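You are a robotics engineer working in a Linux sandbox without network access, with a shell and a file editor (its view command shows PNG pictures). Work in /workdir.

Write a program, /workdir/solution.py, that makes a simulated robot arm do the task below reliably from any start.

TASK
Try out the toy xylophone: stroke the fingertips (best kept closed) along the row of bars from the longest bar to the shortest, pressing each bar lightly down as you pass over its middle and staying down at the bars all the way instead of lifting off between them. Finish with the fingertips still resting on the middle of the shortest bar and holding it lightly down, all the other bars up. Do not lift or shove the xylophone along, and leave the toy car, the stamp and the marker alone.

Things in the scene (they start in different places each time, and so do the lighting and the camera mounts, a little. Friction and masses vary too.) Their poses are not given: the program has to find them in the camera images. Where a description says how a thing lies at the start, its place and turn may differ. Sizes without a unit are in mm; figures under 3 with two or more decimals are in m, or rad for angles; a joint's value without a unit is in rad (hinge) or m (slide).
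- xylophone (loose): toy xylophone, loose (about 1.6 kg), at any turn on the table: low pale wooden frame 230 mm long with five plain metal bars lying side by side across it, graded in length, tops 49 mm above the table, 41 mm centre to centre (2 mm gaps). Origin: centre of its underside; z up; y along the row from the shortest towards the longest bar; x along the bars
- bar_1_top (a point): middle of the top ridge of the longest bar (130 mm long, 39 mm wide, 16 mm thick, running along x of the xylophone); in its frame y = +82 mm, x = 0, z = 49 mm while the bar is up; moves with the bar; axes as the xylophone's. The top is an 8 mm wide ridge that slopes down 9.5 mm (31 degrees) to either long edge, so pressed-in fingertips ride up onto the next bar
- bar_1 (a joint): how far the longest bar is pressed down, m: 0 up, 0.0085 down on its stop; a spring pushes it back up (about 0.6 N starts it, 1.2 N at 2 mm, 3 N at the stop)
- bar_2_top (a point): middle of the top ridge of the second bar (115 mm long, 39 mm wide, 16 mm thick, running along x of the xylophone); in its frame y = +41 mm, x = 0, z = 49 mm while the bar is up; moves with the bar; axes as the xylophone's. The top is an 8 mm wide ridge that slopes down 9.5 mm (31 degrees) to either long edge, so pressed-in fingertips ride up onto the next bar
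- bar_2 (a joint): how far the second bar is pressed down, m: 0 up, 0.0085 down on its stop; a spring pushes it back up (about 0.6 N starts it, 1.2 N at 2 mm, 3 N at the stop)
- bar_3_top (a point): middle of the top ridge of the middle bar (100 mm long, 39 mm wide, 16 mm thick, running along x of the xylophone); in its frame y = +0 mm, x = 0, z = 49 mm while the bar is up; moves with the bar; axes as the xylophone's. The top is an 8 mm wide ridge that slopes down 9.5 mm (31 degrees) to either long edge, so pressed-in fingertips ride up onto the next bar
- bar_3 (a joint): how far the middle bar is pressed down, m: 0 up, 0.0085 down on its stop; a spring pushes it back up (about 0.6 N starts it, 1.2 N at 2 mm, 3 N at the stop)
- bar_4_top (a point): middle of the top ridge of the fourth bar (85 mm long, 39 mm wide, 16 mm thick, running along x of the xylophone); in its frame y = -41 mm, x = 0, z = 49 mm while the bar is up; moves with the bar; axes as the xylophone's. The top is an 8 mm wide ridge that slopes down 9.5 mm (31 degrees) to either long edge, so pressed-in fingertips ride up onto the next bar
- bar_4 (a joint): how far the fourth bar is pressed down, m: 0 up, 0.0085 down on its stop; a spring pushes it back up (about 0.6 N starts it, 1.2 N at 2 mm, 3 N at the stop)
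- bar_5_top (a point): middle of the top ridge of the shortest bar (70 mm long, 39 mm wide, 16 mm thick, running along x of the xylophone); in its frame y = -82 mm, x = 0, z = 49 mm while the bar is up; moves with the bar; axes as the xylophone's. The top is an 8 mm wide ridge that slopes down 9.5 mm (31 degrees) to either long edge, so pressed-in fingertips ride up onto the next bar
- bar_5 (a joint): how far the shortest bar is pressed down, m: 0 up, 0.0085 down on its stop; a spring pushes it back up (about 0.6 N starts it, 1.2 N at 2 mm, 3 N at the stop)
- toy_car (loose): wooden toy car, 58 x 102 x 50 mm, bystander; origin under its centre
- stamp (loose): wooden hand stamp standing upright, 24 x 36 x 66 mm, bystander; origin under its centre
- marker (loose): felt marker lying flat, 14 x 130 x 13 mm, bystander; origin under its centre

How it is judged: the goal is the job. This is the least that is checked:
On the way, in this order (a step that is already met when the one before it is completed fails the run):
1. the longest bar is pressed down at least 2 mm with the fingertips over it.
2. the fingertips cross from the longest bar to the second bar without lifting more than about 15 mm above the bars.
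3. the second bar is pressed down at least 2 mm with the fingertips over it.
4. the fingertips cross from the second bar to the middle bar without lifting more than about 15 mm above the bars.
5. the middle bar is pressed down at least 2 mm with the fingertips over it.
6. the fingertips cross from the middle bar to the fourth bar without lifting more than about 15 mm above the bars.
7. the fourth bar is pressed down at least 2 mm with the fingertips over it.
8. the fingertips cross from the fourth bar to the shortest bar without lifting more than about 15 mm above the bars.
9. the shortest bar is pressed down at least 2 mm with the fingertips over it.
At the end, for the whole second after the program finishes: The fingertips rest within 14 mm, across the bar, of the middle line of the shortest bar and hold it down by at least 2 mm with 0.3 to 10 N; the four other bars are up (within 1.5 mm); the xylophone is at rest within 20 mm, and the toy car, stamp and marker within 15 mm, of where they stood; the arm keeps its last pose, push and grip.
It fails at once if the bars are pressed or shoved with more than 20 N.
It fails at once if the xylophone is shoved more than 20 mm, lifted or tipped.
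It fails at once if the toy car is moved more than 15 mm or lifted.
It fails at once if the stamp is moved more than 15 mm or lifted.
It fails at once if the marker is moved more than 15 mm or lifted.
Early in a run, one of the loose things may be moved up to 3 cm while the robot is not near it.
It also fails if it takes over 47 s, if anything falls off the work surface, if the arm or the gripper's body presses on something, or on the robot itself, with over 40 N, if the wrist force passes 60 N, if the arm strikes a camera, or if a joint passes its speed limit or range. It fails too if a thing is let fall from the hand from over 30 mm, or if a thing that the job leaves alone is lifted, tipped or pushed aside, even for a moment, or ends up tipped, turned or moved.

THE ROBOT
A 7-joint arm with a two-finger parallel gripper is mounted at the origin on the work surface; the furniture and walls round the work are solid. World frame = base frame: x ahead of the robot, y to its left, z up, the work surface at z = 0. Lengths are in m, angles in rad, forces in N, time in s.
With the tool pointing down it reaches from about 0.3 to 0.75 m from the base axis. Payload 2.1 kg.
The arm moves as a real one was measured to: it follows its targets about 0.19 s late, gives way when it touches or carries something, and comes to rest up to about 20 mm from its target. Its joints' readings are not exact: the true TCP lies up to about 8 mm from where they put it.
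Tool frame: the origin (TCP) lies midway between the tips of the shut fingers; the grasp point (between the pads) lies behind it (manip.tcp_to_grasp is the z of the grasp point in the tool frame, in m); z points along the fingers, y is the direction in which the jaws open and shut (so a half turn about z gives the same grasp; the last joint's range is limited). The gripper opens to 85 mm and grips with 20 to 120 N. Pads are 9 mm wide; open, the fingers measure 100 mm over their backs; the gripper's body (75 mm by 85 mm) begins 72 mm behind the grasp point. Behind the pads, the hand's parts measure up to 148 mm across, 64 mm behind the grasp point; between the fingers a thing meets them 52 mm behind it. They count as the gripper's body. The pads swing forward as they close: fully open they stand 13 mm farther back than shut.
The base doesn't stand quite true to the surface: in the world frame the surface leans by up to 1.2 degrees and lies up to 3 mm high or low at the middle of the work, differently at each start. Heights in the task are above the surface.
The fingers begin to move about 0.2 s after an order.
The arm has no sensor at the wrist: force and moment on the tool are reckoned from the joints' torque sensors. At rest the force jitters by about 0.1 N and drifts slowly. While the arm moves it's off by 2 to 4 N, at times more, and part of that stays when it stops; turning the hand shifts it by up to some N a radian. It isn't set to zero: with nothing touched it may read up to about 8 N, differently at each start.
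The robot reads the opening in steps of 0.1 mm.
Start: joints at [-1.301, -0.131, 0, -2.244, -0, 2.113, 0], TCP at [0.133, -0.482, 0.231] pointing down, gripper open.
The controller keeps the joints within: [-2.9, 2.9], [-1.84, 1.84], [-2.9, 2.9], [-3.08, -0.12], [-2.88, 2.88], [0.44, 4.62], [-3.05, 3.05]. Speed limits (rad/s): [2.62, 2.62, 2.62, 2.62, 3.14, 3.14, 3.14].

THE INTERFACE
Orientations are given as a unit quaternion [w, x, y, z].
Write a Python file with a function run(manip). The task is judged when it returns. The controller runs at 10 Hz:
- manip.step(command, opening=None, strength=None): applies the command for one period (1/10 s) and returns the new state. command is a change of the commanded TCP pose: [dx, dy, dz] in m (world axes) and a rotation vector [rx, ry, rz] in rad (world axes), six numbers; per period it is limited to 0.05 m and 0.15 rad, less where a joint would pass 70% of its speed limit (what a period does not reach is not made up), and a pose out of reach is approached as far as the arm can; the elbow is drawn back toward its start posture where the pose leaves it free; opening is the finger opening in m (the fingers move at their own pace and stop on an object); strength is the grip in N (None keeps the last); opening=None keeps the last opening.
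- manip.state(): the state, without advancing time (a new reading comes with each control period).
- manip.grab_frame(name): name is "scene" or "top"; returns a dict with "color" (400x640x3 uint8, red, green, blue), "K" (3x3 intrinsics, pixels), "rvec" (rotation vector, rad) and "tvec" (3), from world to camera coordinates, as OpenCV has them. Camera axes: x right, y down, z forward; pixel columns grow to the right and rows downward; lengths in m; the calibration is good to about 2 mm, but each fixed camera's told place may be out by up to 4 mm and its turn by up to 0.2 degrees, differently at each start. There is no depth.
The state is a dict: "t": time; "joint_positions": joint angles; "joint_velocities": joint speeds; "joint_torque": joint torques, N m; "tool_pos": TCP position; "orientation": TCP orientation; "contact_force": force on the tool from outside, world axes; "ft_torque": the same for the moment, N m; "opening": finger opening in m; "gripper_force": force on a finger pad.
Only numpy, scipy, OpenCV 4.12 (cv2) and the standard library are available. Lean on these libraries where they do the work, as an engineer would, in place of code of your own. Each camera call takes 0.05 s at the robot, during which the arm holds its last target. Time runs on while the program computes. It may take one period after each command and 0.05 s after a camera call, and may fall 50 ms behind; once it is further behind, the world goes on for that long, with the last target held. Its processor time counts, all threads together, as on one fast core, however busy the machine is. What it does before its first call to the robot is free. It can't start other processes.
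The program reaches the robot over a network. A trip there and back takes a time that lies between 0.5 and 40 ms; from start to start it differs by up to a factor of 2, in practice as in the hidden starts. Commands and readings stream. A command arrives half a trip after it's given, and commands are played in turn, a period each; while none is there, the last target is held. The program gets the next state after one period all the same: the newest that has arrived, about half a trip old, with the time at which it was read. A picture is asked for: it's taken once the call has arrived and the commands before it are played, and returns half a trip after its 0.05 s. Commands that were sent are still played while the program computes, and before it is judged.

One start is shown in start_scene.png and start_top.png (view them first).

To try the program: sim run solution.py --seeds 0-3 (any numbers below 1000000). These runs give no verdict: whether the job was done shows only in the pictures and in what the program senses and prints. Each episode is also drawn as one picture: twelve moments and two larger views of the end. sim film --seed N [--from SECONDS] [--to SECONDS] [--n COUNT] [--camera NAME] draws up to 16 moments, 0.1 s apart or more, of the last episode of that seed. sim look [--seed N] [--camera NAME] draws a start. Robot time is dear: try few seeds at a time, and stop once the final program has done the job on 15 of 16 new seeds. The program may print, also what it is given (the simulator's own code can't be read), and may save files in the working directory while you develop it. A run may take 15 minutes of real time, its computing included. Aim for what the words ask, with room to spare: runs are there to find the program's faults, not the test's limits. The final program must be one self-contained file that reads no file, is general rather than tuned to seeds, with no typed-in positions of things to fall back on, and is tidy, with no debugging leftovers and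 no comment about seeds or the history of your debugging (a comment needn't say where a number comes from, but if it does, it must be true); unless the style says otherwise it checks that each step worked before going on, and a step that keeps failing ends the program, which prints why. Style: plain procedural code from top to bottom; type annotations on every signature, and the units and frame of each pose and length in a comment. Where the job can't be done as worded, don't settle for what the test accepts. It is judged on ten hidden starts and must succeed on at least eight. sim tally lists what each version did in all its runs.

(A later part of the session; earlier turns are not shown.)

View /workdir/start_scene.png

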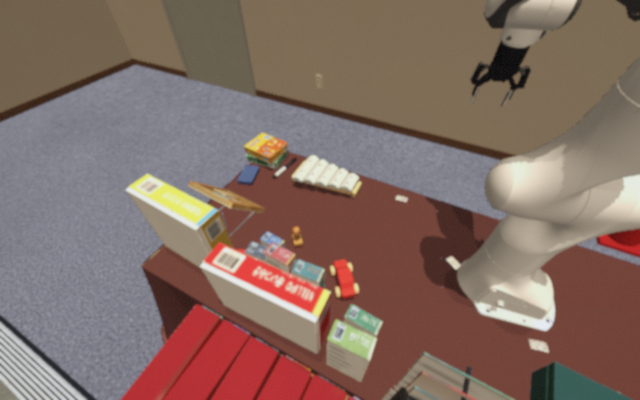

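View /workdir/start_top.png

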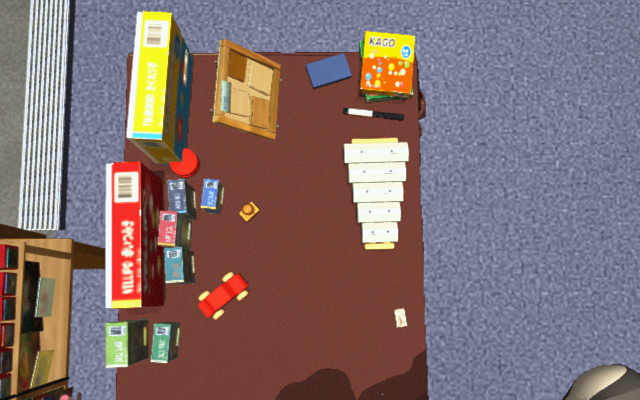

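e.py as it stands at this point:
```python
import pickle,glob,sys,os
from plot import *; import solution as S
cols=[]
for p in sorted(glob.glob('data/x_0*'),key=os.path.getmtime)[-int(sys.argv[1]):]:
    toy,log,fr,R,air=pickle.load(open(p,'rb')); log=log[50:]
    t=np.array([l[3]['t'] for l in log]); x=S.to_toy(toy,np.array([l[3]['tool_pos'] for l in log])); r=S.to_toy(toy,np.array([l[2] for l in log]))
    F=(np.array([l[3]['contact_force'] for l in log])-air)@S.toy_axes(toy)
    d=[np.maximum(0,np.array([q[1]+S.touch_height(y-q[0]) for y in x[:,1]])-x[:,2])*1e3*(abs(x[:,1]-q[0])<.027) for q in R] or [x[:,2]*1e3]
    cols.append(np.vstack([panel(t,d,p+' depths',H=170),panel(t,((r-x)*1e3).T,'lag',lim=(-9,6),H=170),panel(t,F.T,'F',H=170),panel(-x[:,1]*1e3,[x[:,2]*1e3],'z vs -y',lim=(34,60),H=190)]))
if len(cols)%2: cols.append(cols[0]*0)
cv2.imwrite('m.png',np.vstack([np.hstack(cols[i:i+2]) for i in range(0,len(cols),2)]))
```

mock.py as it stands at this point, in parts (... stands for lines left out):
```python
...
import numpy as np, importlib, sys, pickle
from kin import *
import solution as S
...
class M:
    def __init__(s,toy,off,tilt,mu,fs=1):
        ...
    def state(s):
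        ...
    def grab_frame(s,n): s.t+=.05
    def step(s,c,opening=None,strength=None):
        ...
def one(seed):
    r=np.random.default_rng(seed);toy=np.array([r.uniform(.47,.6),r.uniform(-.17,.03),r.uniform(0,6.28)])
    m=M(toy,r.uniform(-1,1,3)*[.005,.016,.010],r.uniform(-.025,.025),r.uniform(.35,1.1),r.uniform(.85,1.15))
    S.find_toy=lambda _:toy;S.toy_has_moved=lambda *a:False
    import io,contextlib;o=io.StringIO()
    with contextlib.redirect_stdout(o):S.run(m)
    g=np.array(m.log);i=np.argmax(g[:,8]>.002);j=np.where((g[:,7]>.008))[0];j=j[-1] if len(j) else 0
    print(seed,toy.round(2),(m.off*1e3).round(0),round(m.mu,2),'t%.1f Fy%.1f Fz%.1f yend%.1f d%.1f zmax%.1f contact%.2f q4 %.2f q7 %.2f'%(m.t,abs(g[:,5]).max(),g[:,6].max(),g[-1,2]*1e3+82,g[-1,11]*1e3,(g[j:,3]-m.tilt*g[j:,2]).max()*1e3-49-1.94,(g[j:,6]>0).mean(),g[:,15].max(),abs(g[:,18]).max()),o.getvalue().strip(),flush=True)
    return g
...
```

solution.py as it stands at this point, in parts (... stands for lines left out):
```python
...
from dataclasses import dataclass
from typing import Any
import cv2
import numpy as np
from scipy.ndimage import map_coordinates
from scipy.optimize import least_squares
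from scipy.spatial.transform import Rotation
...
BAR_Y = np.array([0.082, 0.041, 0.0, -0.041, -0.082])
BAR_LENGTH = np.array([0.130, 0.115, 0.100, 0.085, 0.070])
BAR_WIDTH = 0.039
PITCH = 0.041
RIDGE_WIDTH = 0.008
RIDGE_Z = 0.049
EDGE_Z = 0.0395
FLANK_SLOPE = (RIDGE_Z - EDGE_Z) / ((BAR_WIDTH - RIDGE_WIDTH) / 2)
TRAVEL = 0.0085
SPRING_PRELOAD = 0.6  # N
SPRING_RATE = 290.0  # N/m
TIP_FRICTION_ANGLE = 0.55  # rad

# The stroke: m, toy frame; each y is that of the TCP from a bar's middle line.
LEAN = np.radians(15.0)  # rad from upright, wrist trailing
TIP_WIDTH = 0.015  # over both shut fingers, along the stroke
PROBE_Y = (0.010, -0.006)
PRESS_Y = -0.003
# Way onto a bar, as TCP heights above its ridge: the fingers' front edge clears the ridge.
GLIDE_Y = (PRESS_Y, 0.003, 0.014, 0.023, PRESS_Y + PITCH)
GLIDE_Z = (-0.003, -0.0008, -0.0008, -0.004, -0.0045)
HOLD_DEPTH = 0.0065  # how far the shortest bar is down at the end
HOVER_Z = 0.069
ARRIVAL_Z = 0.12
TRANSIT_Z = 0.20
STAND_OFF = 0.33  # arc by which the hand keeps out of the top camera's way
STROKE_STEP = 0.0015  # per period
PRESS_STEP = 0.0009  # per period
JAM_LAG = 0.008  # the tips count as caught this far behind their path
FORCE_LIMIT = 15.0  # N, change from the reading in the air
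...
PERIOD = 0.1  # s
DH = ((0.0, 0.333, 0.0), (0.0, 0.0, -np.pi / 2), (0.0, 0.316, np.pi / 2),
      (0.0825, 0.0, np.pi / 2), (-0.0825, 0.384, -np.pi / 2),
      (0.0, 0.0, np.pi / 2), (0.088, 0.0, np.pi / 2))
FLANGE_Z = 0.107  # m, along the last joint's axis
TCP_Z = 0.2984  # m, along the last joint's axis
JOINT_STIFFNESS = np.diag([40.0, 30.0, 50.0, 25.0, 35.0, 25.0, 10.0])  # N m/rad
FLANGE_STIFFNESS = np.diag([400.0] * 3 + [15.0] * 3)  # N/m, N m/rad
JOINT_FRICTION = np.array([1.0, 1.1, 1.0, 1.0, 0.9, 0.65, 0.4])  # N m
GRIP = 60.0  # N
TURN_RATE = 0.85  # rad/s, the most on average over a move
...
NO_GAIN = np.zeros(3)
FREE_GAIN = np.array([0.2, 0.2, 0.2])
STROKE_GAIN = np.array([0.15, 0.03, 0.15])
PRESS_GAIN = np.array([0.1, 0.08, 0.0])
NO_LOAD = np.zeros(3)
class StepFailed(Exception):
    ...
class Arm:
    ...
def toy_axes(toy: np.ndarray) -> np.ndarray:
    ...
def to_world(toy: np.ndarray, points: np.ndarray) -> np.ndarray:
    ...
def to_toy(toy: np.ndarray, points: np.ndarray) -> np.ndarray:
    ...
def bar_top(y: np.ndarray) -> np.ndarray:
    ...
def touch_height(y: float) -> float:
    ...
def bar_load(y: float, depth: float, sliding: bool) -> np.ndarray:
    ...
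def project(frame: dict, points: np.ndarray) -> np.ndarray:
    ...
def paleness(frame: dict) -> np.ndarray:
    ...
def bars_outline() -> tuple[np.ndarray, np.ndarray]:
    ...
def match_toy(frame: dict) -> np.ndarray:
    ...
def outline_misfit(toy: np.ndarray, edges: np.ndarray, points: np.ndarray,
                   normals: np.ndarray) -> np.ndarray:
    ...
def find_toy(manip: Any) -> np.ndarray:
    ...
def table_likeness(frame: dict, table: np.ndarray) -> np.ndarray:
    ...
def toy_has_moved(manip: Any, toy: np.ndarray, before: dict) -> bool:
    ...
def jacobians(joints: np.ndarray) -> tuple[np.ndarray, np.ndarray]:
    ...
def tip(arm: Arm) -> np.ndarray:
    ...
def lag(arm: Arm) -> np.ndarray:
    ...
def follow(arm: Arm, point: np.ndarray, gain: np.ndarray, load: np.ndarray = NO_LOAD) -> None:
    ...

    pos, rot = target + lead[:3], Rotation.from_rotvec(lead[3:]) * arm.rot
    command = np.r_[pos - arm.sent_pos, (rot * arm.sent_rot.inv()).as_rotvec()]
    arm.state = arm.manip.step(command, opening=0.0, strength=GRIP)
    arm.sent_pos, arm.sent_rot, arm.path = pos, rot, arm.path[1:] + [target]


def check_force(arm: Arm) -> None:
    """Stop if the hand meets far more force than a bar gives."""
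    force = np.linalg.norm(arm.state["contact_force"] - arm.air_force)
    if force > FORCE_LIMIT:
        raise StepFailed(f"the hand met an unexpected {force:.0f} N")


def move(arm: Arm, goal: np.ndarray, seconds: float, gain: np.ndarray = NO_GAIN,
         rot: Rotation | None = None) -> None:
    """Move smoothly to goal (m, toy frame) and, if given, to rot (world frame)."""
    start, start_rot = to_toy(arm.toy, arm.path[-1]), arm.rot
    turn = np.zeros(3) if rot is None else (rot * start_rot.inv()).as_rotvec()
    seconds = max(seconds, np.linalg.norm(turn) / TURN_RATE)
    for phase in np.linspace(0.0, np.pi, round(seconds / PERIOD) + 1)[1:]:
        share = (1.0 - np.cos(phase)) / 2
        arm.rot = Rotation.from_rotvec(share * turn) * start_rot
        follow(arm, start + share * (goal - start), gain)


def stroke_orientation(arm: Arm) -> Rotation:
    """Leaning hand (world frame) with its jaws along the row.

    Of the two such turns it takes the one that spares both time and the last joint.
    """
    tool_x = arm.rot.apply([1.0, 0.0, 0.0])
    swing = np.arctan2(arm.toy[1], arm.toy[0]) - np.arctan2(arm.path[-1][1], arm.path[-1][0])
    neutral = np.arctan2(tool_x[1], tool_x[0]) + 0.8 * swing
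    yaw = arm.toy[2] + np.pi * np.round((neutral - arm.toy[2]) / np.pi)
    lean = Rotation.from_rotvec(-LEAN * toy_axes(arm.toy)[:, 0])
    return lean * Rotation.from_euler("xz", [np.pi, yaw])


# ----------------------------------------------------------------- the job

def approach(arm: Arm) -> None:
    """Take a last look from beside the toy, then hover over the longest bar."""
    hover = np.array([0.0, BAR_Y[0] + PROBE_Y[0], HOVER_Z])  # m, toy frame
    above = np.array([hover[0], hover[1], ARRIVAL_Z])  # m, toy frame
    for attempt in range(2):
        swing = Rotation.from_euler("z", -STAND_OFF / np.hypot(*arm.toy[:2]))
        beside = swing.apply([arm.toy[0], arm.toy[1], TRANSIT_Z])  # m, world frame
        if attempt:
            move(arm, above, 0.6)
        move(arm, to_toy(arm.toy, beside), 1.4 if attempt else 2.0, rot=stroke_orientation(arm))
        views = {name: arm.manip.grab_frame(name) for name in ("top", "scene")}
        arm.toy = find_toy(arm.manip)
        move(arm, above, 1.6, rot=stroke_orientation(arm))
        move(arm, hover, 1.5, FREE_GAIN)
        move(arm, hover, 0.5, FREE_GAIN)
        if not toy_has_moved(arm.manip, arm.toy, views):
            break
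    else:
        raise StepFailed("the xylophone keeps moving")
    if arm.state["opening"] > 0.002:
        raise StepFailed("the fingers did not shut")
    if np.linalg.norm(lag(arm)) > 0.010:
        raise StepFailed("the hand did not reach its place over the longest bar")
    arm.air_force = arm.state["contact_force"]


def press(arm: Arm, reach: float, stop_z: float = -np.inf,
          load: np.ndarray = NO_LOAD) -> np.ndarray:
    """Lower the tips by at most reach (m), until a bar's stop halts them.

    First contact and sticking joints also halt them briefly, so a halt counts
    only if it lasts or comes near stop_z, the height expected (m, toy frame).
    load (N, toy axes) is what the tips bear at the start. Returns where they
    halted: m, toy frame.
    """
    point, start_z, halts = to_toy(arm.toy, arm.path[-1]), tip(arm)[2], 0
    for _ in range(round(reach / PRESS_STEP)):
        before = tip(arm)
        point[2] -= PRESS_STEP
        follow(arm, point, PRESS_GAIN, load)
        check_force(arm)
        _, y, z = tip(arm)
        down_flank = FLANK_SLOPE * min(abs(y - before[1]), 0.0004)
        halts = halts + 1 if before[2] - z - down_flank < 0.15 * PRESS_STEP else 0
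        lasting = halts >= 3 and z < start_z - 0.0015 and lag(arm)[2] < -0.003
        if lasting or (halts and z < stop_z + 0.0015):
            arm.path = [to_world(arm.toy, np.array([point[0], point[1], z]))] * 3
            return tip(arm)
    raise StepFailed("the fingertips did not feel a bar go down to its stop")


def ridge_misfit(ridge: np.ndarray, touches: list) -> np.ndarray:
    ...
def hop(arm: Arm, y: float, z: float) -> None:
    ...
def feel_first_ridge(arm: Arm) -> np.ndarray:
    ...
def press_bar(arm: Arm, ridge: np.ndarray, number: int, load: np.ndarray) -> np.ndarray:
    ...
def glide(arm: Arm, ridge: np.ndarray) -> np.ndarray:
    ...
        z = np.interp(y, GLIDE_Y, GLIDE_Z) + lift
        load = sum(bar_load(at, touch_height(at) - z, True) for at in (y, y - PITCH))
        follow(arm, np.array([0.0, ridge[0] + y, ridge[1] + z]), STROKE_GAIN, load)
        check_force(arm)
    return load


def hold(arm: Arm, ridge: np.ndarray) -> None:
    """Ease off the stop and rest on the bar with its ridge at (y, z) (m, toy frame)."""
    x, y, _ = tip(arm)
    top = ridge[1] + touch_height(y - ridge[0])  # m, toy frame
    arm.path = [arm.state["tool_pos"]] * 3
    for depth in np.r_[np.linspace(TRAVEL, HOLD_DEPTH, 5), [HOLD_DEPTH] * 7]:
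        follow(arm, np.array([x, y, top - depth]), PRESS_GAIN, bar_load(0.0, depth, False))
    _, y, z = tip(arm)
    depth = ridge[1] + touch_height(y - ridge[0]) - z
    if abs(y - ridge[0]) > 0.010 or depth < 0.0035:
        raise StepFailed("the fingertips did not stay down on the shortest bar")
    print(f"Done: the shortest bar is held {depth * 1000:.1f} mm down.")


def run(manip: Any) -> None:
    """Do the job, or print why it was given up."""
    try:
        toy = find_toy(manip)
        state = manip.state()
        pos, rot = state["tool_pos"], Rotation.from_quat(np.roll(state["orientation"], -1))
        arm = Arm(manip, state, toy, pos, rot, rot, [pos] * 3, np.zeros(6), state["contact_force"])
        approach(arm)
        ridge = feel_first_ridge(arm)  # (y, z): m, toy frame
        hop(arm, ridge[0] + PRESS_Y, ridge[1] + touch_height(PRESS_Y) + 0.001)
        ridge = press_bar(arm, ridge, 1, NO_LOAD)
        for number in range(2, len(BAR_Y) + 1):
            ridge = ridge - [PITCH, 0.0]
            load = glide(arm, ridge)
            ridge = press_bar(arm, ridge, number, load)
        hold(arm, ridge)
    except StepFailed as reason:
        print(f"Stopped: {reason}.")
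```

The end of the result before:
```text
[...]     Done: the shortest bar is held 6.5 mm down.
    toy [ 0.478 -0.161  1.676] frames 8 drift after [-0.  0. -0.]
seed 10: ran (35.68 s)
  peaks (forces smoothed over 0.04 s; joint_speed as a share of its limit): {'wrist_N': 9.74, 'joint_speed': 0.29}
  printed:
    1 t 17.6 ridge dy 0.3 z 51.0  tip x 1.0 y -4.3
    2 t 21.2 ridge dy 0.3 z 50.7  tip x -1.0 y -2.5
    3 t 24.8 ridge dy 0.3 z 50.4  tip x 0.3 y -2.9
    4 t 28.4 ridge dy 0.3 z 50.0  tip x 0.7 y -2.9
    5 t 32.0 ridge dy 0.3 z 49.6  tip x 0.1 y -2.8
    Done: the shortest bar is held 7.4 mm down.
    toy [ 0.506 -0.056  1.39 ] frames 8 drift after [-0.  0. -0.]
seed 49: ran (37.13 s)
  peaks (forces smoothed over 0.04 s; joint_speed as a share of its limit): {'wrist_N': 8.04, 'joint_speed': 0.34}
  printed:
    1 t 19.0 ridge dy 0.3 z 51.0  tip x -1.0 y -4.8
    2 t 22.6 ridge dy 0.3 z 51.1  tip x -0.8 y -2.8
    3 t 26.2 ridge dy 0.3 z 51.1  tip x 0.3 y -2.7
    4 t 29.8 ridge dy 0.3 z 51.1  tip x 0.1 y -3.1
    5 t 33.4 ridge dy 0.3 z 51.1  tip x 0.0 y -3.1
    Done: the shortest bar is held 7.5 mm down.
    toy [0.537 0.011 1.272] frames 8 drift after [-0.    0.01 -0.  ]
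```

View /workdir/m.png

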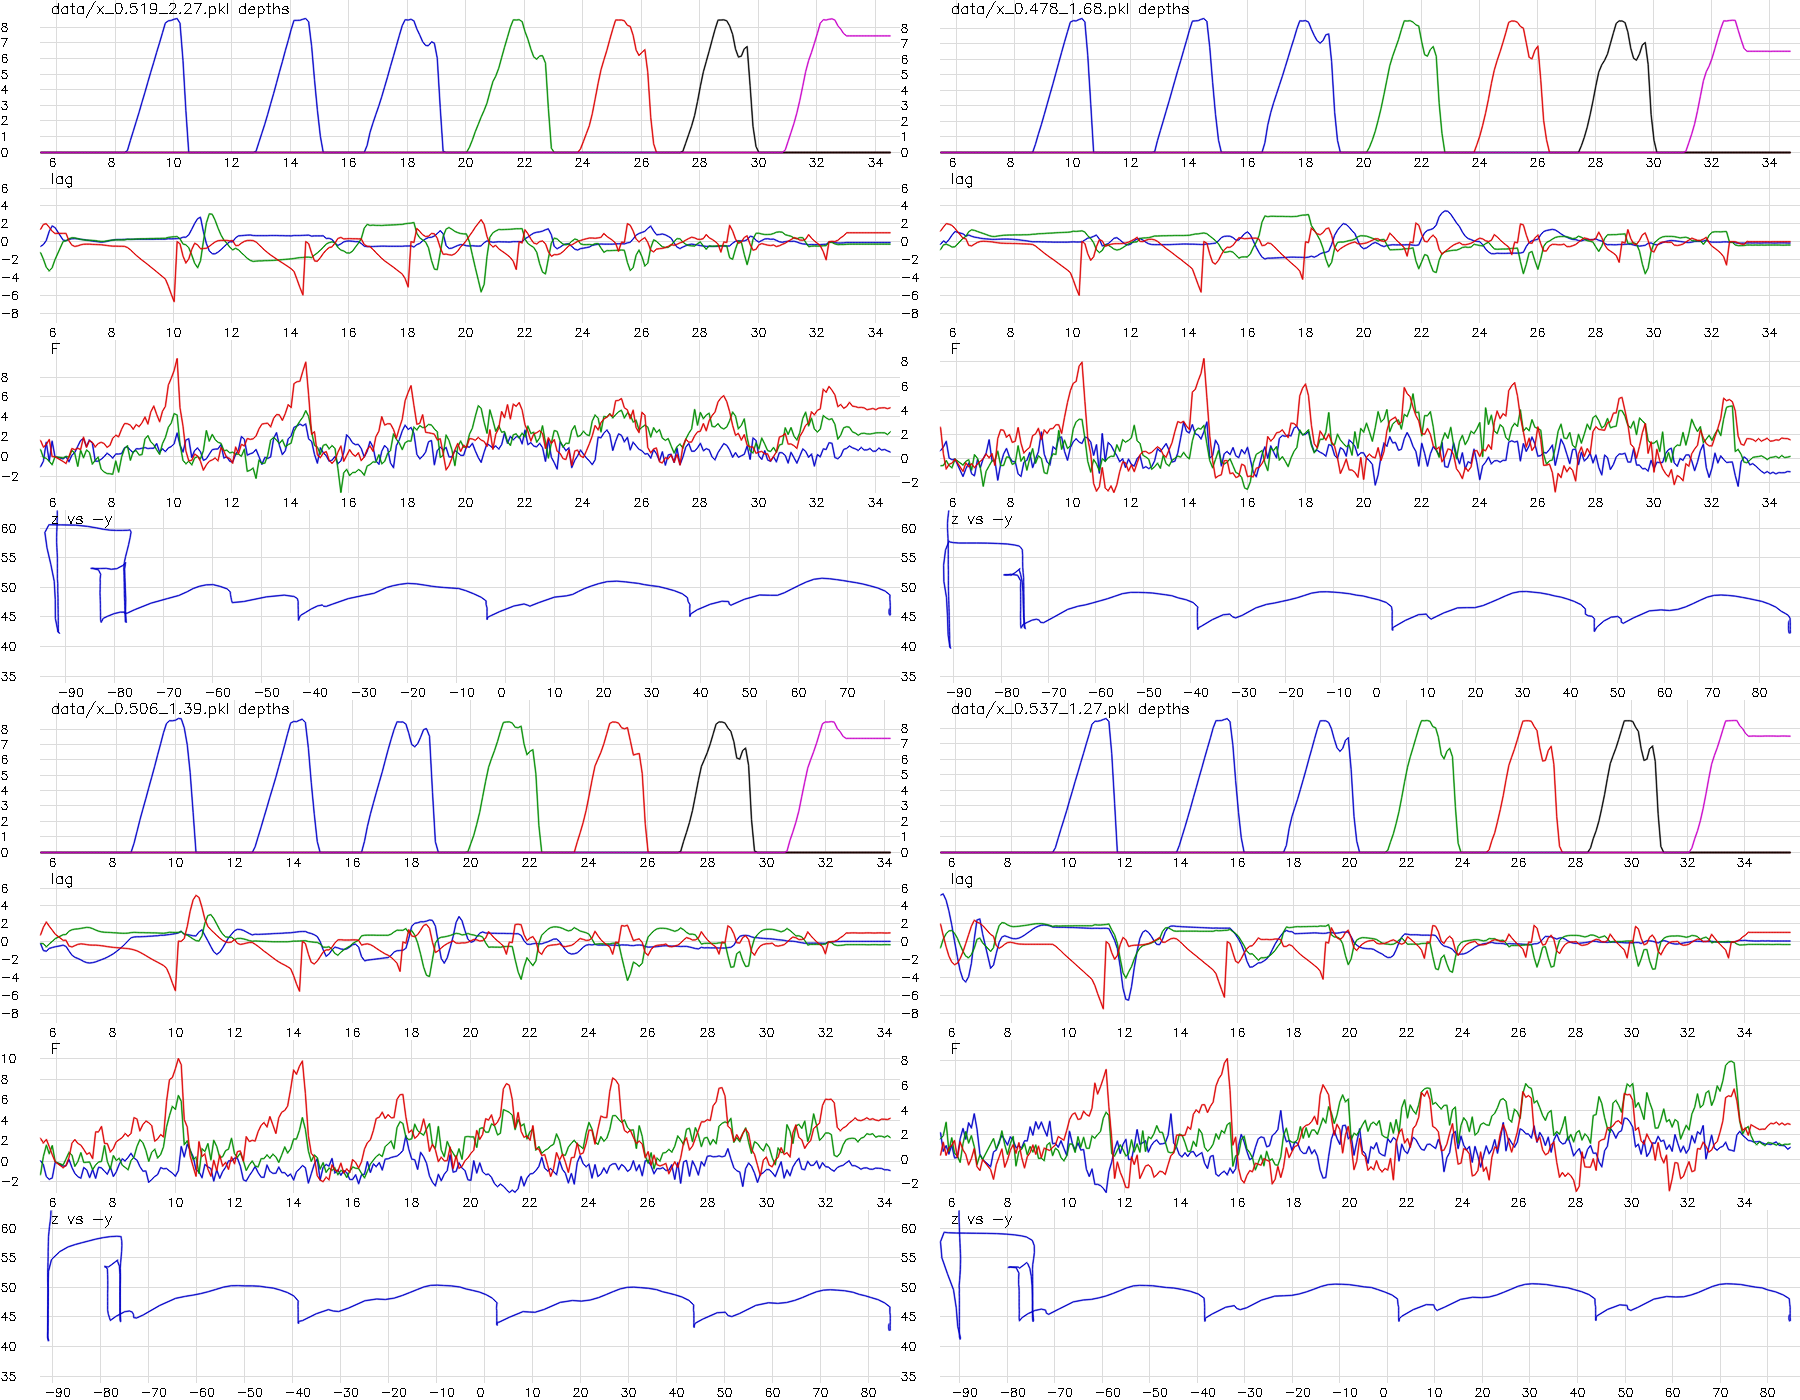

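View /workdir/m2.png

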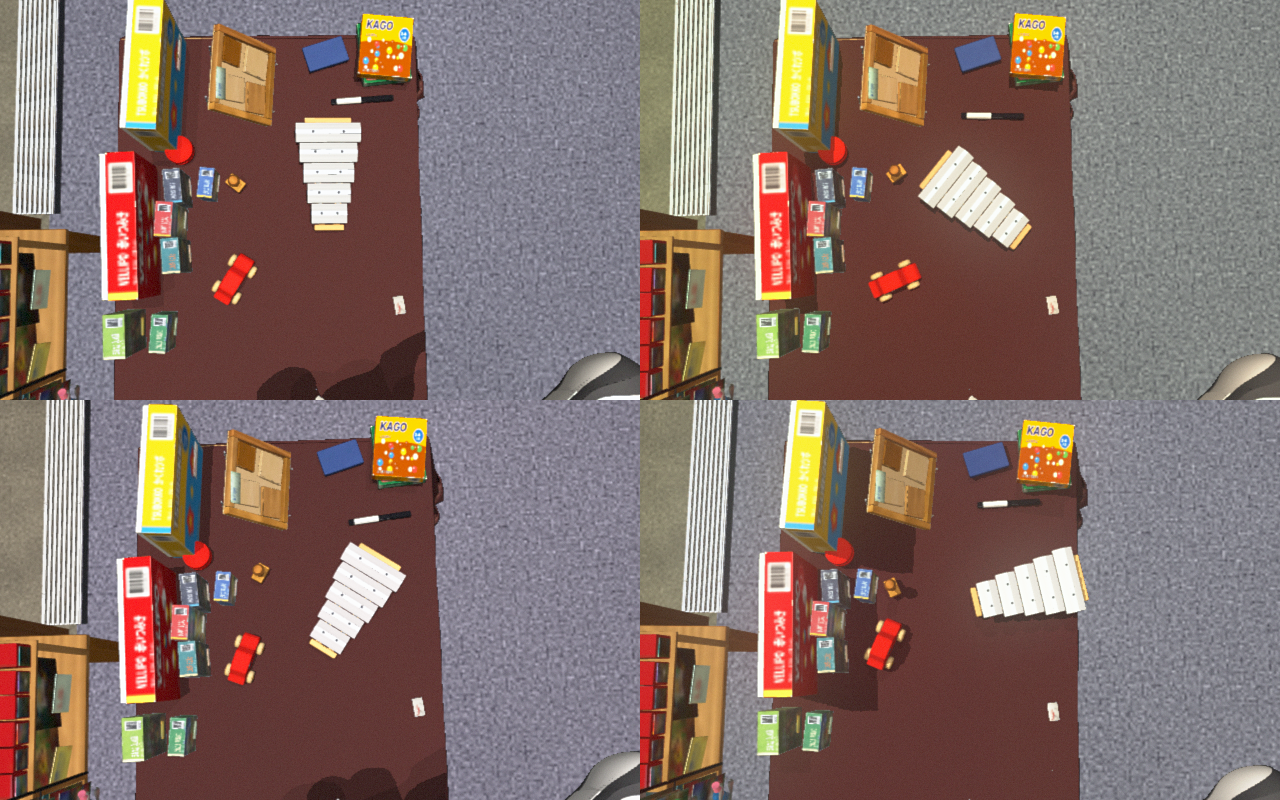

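```bash
cd /workdir; python3 - <<'E'
s=open('solution.py').read()
def rep(a,b):
    global s
    assert s.count(a)==1,a
    s=s.replace(a,b)
rep('halts >= 3','halts >= 2')
rep('GLIDE_Y = (PRESS_Y, 0.003, 0.014,','GLIDE_Y = (PRESS_Y, 0.005, 0.013,')
rep('-0.0008, -0.0008,','-0.0003, -0.0003,')
rep('HOLD_DEPTH = 0.0065','HOLD_DEPTH = 0.006')
a=s.index('def check_force'); b=s.index('def move(')
s=s[:a]+s[b:]
rep('def stroke_orientation','''def check_force(arm: Arm) -> None:
    """Back off and stop if the hand meets far more force than a bar gives."""
    force = np.linalg.norm(arm.state["contact_force"] - arm.air_force)
    if force > FORCE_LIMIT:
        move(arm, tip(arm) + [0.0, 0.0, 0.02], 0.5)
        raise StepFailed(f"the hand met an unexpected {force:.0f} N")


def stroke_orientation''')
rep('''def approach(arm: Arm) -> None:
    """Take a last look from beside the toy, then hover over the longest bar."""''','''def approach(arm: Arm) -> dict:
    """Take a last look from beside the toy, then hover over the longest bar.

    Returns the top camera's frame from that look.
    """''')
rep('''    arm.air_force = arm.state["contact_force"]
''','''    arm.air_force = arm.state["contact_force"]
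    return views["top"]
''')
rep('''def hold(arm: Arm, ridge: np.ndarray) -> None:
    """Ease off the stop and rest on the bar with its ridge at (y, z) (m, toy frame)."""''','''def hold(arm: Arm, ridge: np.ndarray) -> tuple[float, float]:
    """Ease off the stop and rest on the bar with its ridge at (y, z) (m, toy frame).

    Returns how far the bar is down and how far the TCP is from its middle line (m).
    """''')
rep('''    print(f"Done: the shortest bar is held {depth * 1000:.1f} mm down.")
''','''    return depth, abs(y - ridge[0])
''')
rep('        approach(arm)\n','        top_view = approach(arm)\n')
rep('''        hold(arm, ridge)
''','''        depth, off_middle = hold(arm, ridge)
        if toy_has_moved(manip, arm.toy, {"top": top_view}):
            raise StepFailed("the stroke shifted the xylophone")
        print(f"Done: five bars pressed; the shortest is held {depth * 1000:.1f} mm down, "
              f"{off_middle * 1000:.1f} mm from its middle line.")
''')
open('solution.py','w').write(s)
E
sed -i 's/S.find_toy=lambda _:toy;/S.find_toy=lambda _:toy;/' mock.py
export OMP_NUM_THREADS=1; python3 mock.py 0 80 > mock.txt; grep -c Done mock.txt; grep Stopped mock.txt; cat solution.py wrap.txt > logged.py; for s in 17 47 60 55; do sim run logged.py --seeds $s | grep -v -e '^1 run'; done; python3 e.py 4
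cat > f.py <<'E'
import pickle,glob,os,sys,cv2,numpy as np,solution as S
cols=[]
for p in sorted(glob.glob('data/x_0*'),key=os.path.getmtime)[-int(sys.argv[1]):]:
    toy,log,fr,R,air=pickle.load(open(p,'rb'));col=[]
    for n,f in (fr[1],fr[-2],fr[-1]):
        im=cv2.resize(f['color'],None,fx=4,fy=4,interpolation=cv2.INTER_CUBIC)
        if n=='top':
            for u in S.project(f,S.to_world(toy,S.bars_outline()[0])): cv2.circle(im,tuple(((u+.5)*4-.5).round().astype(int)),1,(0,0,255),-1)
        c=(S.project(f,S.to_world(toy,np.array([0,0,.04])))*4).astype(int); col.append(im[c[1]-235:c[1]+235,c[0]-235:c[0]+235])
    cols.append(np.vstack(col))
cv2.imwrite('m2.png',np.hstack(cols)[...,::-1])
E
python3 f.py 4
```

View /workdir/m.png

View /workdir/m2.png

```text
80
seed 17: ran (37.53 s)
  peaks (forces smoothed over 0.04 s; joint_speed as a share of its limit): {'wrist_N': 5.53, 'joint_speed': 0.28}
  printed:
    1 t 18.4 ridge dy -4.9 z 52.7  tip x 0.4 y -1.9
    2 t 22.3 ridge dy -4.9 z 51.5  tip x -0.5 y -5.1
    3 t 26.1 ridge dy -4.9 z 50.8  tip x -0.7 y -3.0
    4 t 29.9 ridge dy -4.9 z 49.9  tip x -0.5 y -3.8
    5 t 33.7 ridge dy -4.9 z 49.2  tip x -0.3 y -3.4
    Done: five bars pressed; the shortest is held 5.7 mm down, 3.2 mm from its middle line.
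    toy [ 0.484 -0.042  5.592] frames 9 drift after [-0.03  0.01 -0.04]
seed 17 drawn, picture: /workdir/pics/film_31_17.png
seed 47: ran (38.3 s)
  peaks (forces smoothed over 0.04 s; joint_speed as a share of its limit): {'wrist_N': 5.19, 'joint_speed': 0.31}
  printed:
    1 t 19.5 ridge dy 3.4 z 48.6  tip x -0.7 y -3.2
    2 t 23.3 ridge dy 3.4 z 48.3  tip x 0.4 y -2.5
    3 t 27.1 ridge dy 3.4 z 48.2  tip x 0.3 y -2.9
    4 t 30.9 ridge dy 3.4 z 47.9  tip x 0.1 y -3.1
    5 t 34.6 ridge dy 3.4 z 47.8  tip x 0.1 y -3.2
    Done: five bars pressed; the shortest is held 5.6 mm down, 2.9 mm from its middle line.
    toy [ 0.495 -0.059  4.128] frames 9 drift after [-0.01  0.   -0.01]
seed 47 drawn, picture: /workdir/pics/film_32_47.png
seed 60: ran (37.43 s)
  peaks (forces smoothed over 0.04 s; joint_speed as a share of its limit): {'wrist_N': 5.03, 'joint_speed': 0.29}
  printed:
    1 t 18.8 ridge dy 5.0 z 48.6  tip x -1.1 y -3.6
    2 t 22.6 ridge dy 5.0 z 49.0  tip x 0.2 y -2.7
    3 t 26.3 ridge dy 5.0 z 49.5  tip x 0.1 y -2.9
    4 t 30.0 ridge dy 5.0 z 50.0  tip x 0.0 y -2.7
    5 t 33.7 ridge dy 5.0 z 50.5  tip x -0.1 y -2.5
    Done: five bars pressed; the shortest is held 5.9 mm down, 2.3 mm from its middle line.
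    toy [ 0.526 -0.139  3.381] frames 9 drift after [ 0. -0. -0.]
seed 60 drawn, picture: /workdir/pics/film_33_60.png
seed 55: ran (37.83 s, 0.14 s of it while the program computed)
  peaks (forces smoothed over 0.04 s; joint_speed as a share of its limit): {'wrist_N': 4.93, 'joint_speed': 0.29}
  printed:
    1 t 18.9 ridge dy 5.8 z 50.6  tip x 0.1 y -2.7
    2 t 22.8 ridge dy 5.8 z 50.6  tip x -0.0 y -2.4
    3 t 26.6 ridge dy 5.8 z 50.7  tip x 0.1 y -3.1
    4 t 30.4 ridge dy 5.8 z 50.9  tip x 0.1 y -3.1
    5 t 34.0 ridge dy 5.8 z 51.0  tip x 0.2 y -3.1
    Done: five bars pressed; the shortest is held 5.7 mm down, 2.8 mm from its middle line.
    toy [ 0.547 -0.043  4.626] frames 9 drift after [-0. -0.  0.]
seed 55 drawn, picture: /workdir/pics/film_34_55.png
```

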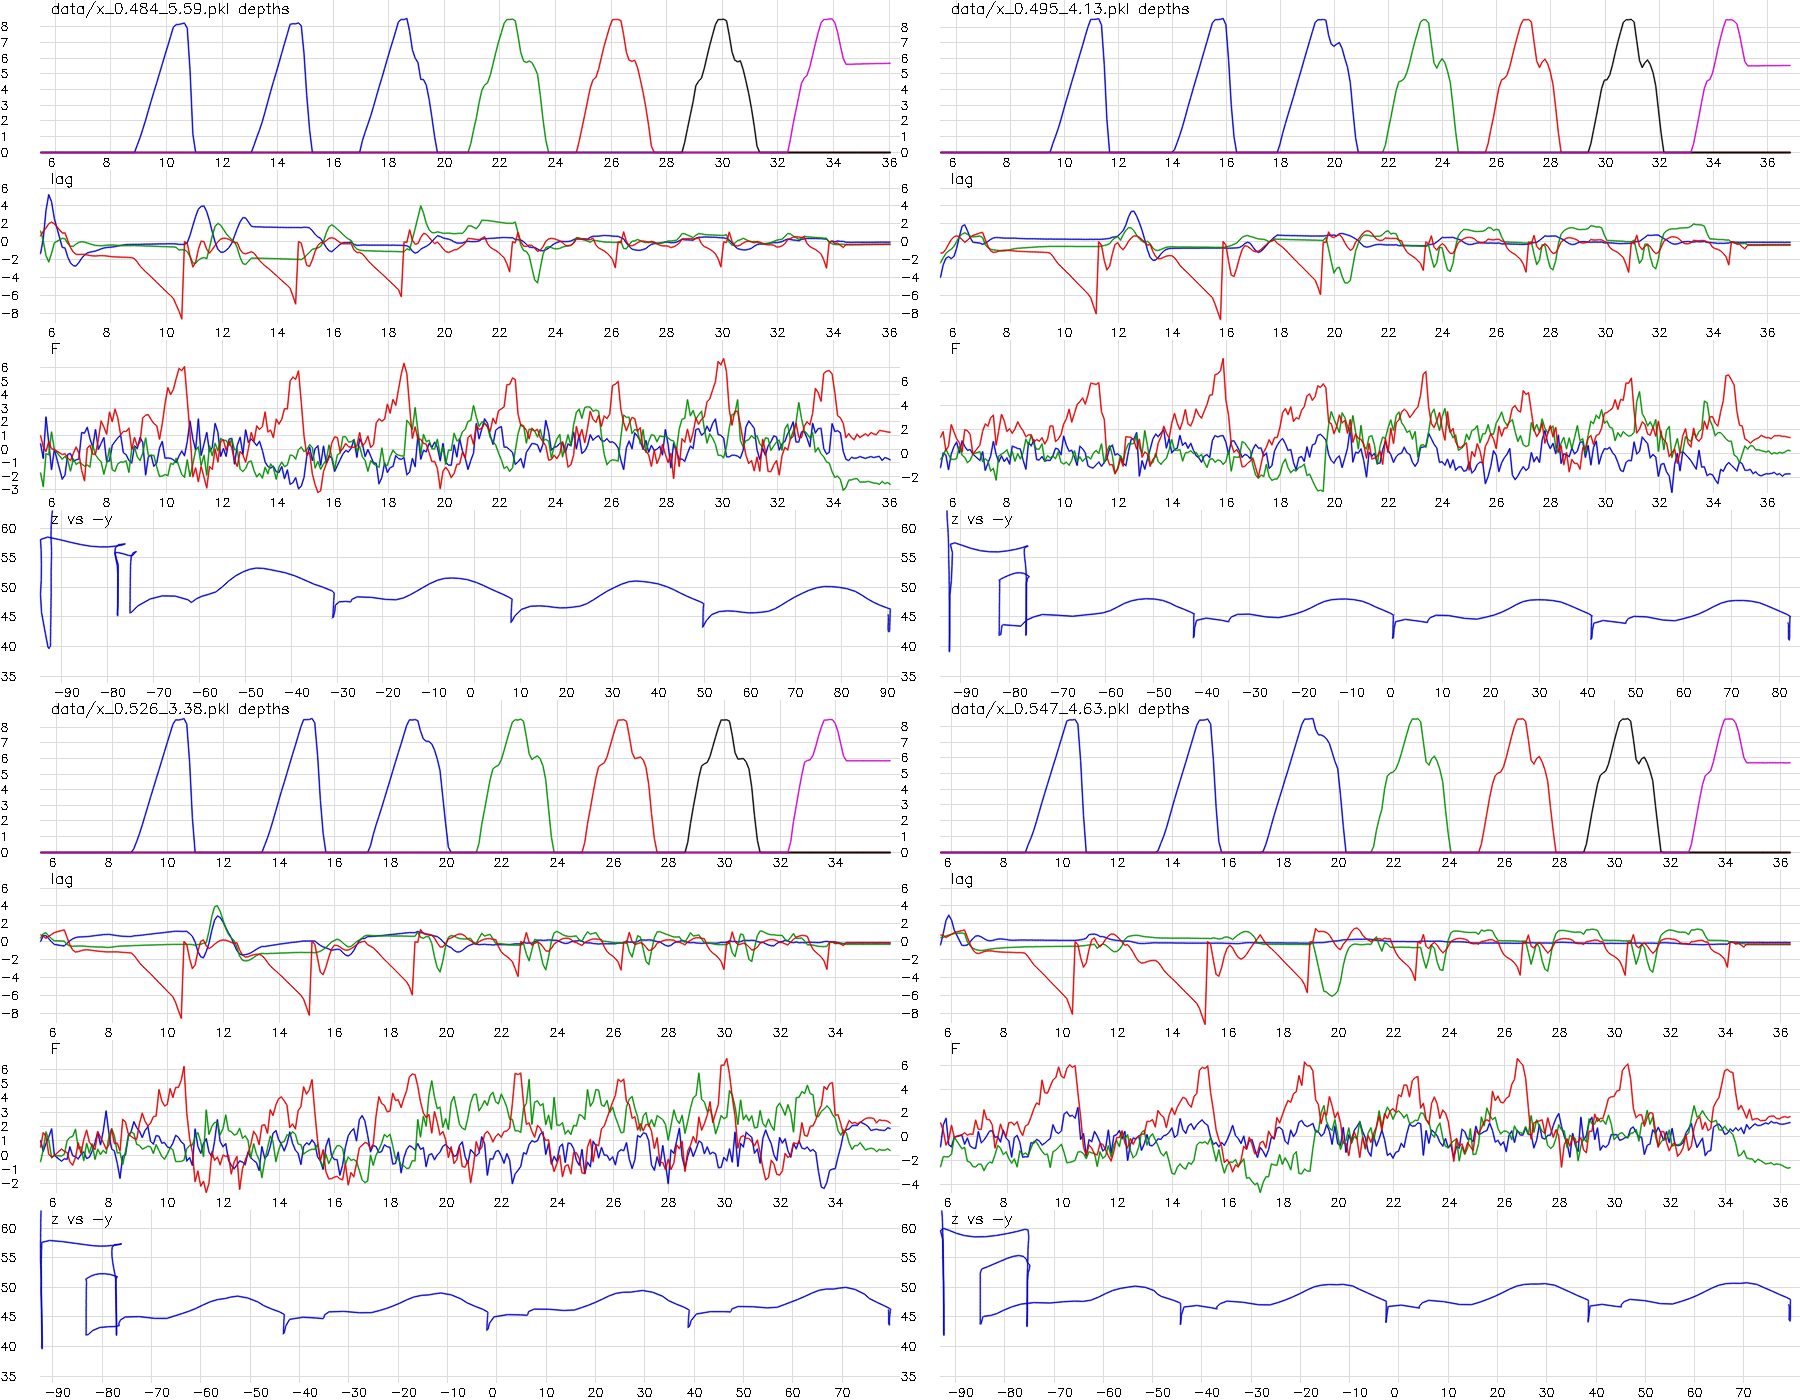

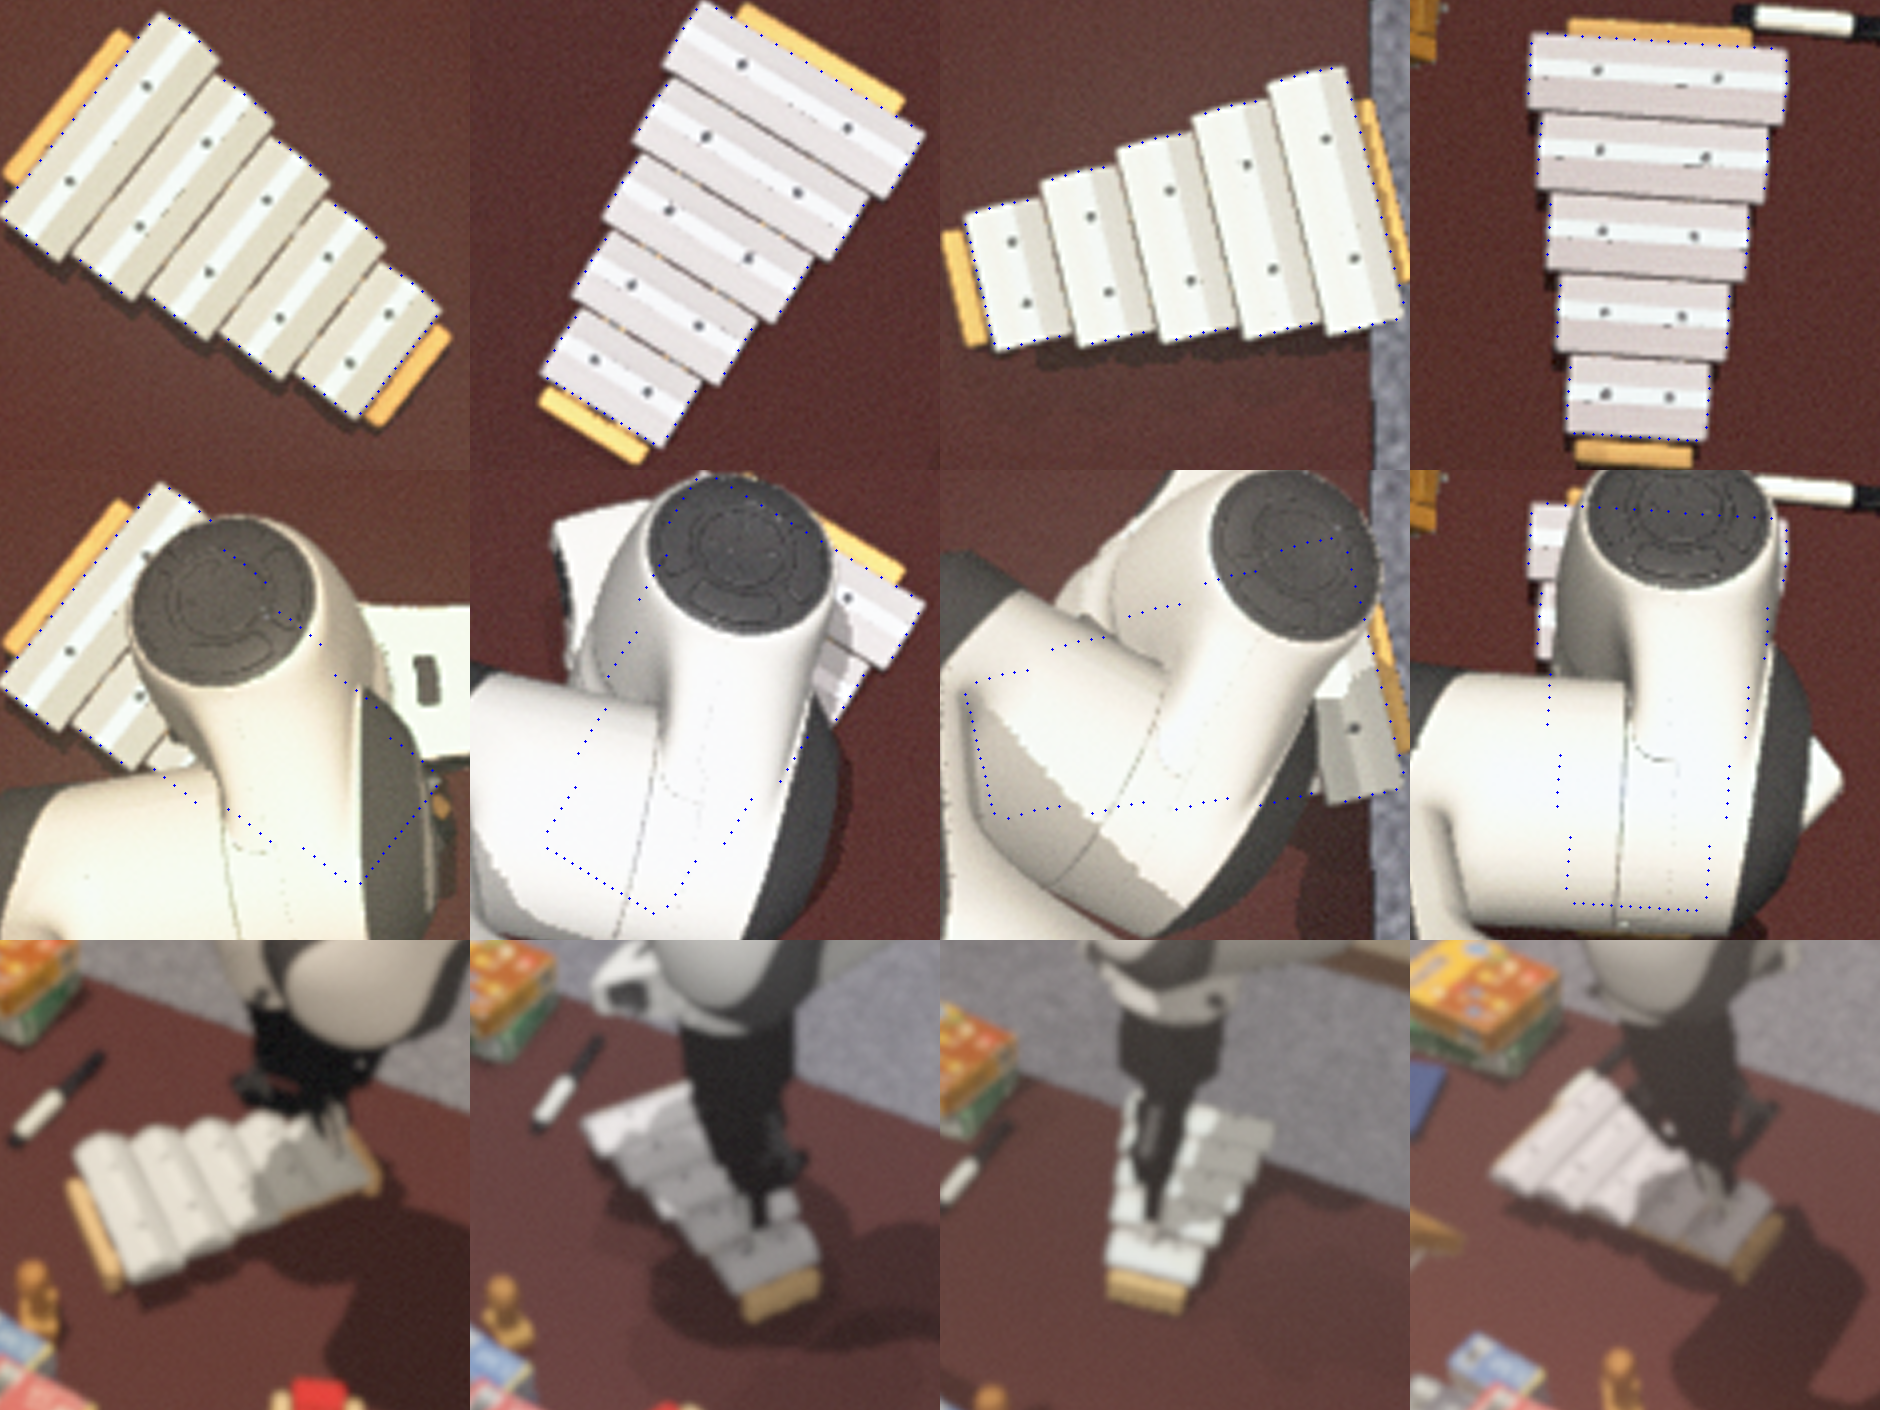

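```bash
cd /workdir; cat > g.py <<'E'
import pickle,glob,os,sys,cv2,numpy as np,solution as S
T=[]
for p in sorted(glob.glob('data/x_0*'),key=os.path.getmtime)[-8:]:
    toy,log,fr,R,air=pickle.load(open(p,'rb'));f=fr[-1][1]
    c=S.project(f,S.to_world(toy,np.array([0,-.075,.05]))).astype(int)
    im=f['color'][c[1]-24:c[1]+16,c[0]-20:c[0]+20].astype(float); im=(255*(im/im.max())**.7).astype(np.uint8)
    T.append(cv2.resize(im,None,fx=11,fy=11,interpolation=cv2.INTER_LANCZOS4))
cv2.imwrite('m2.png',np.vstack([np.hstack(T[:4]),np.hstack(T[4:])])[...,::-1])
E
python3 g.py; sim film --seed 60 --from 33 --to 37 --n 2 --camera side; sim film --seed 17 --from 33 --to 37 --n 2 --camera scene
```

View /workdir/m2.png

View /workdir/pics/film_33_60.png

```text
picture: /workdir/pics/part_0_17.png
refused: cameras: scene, top
```

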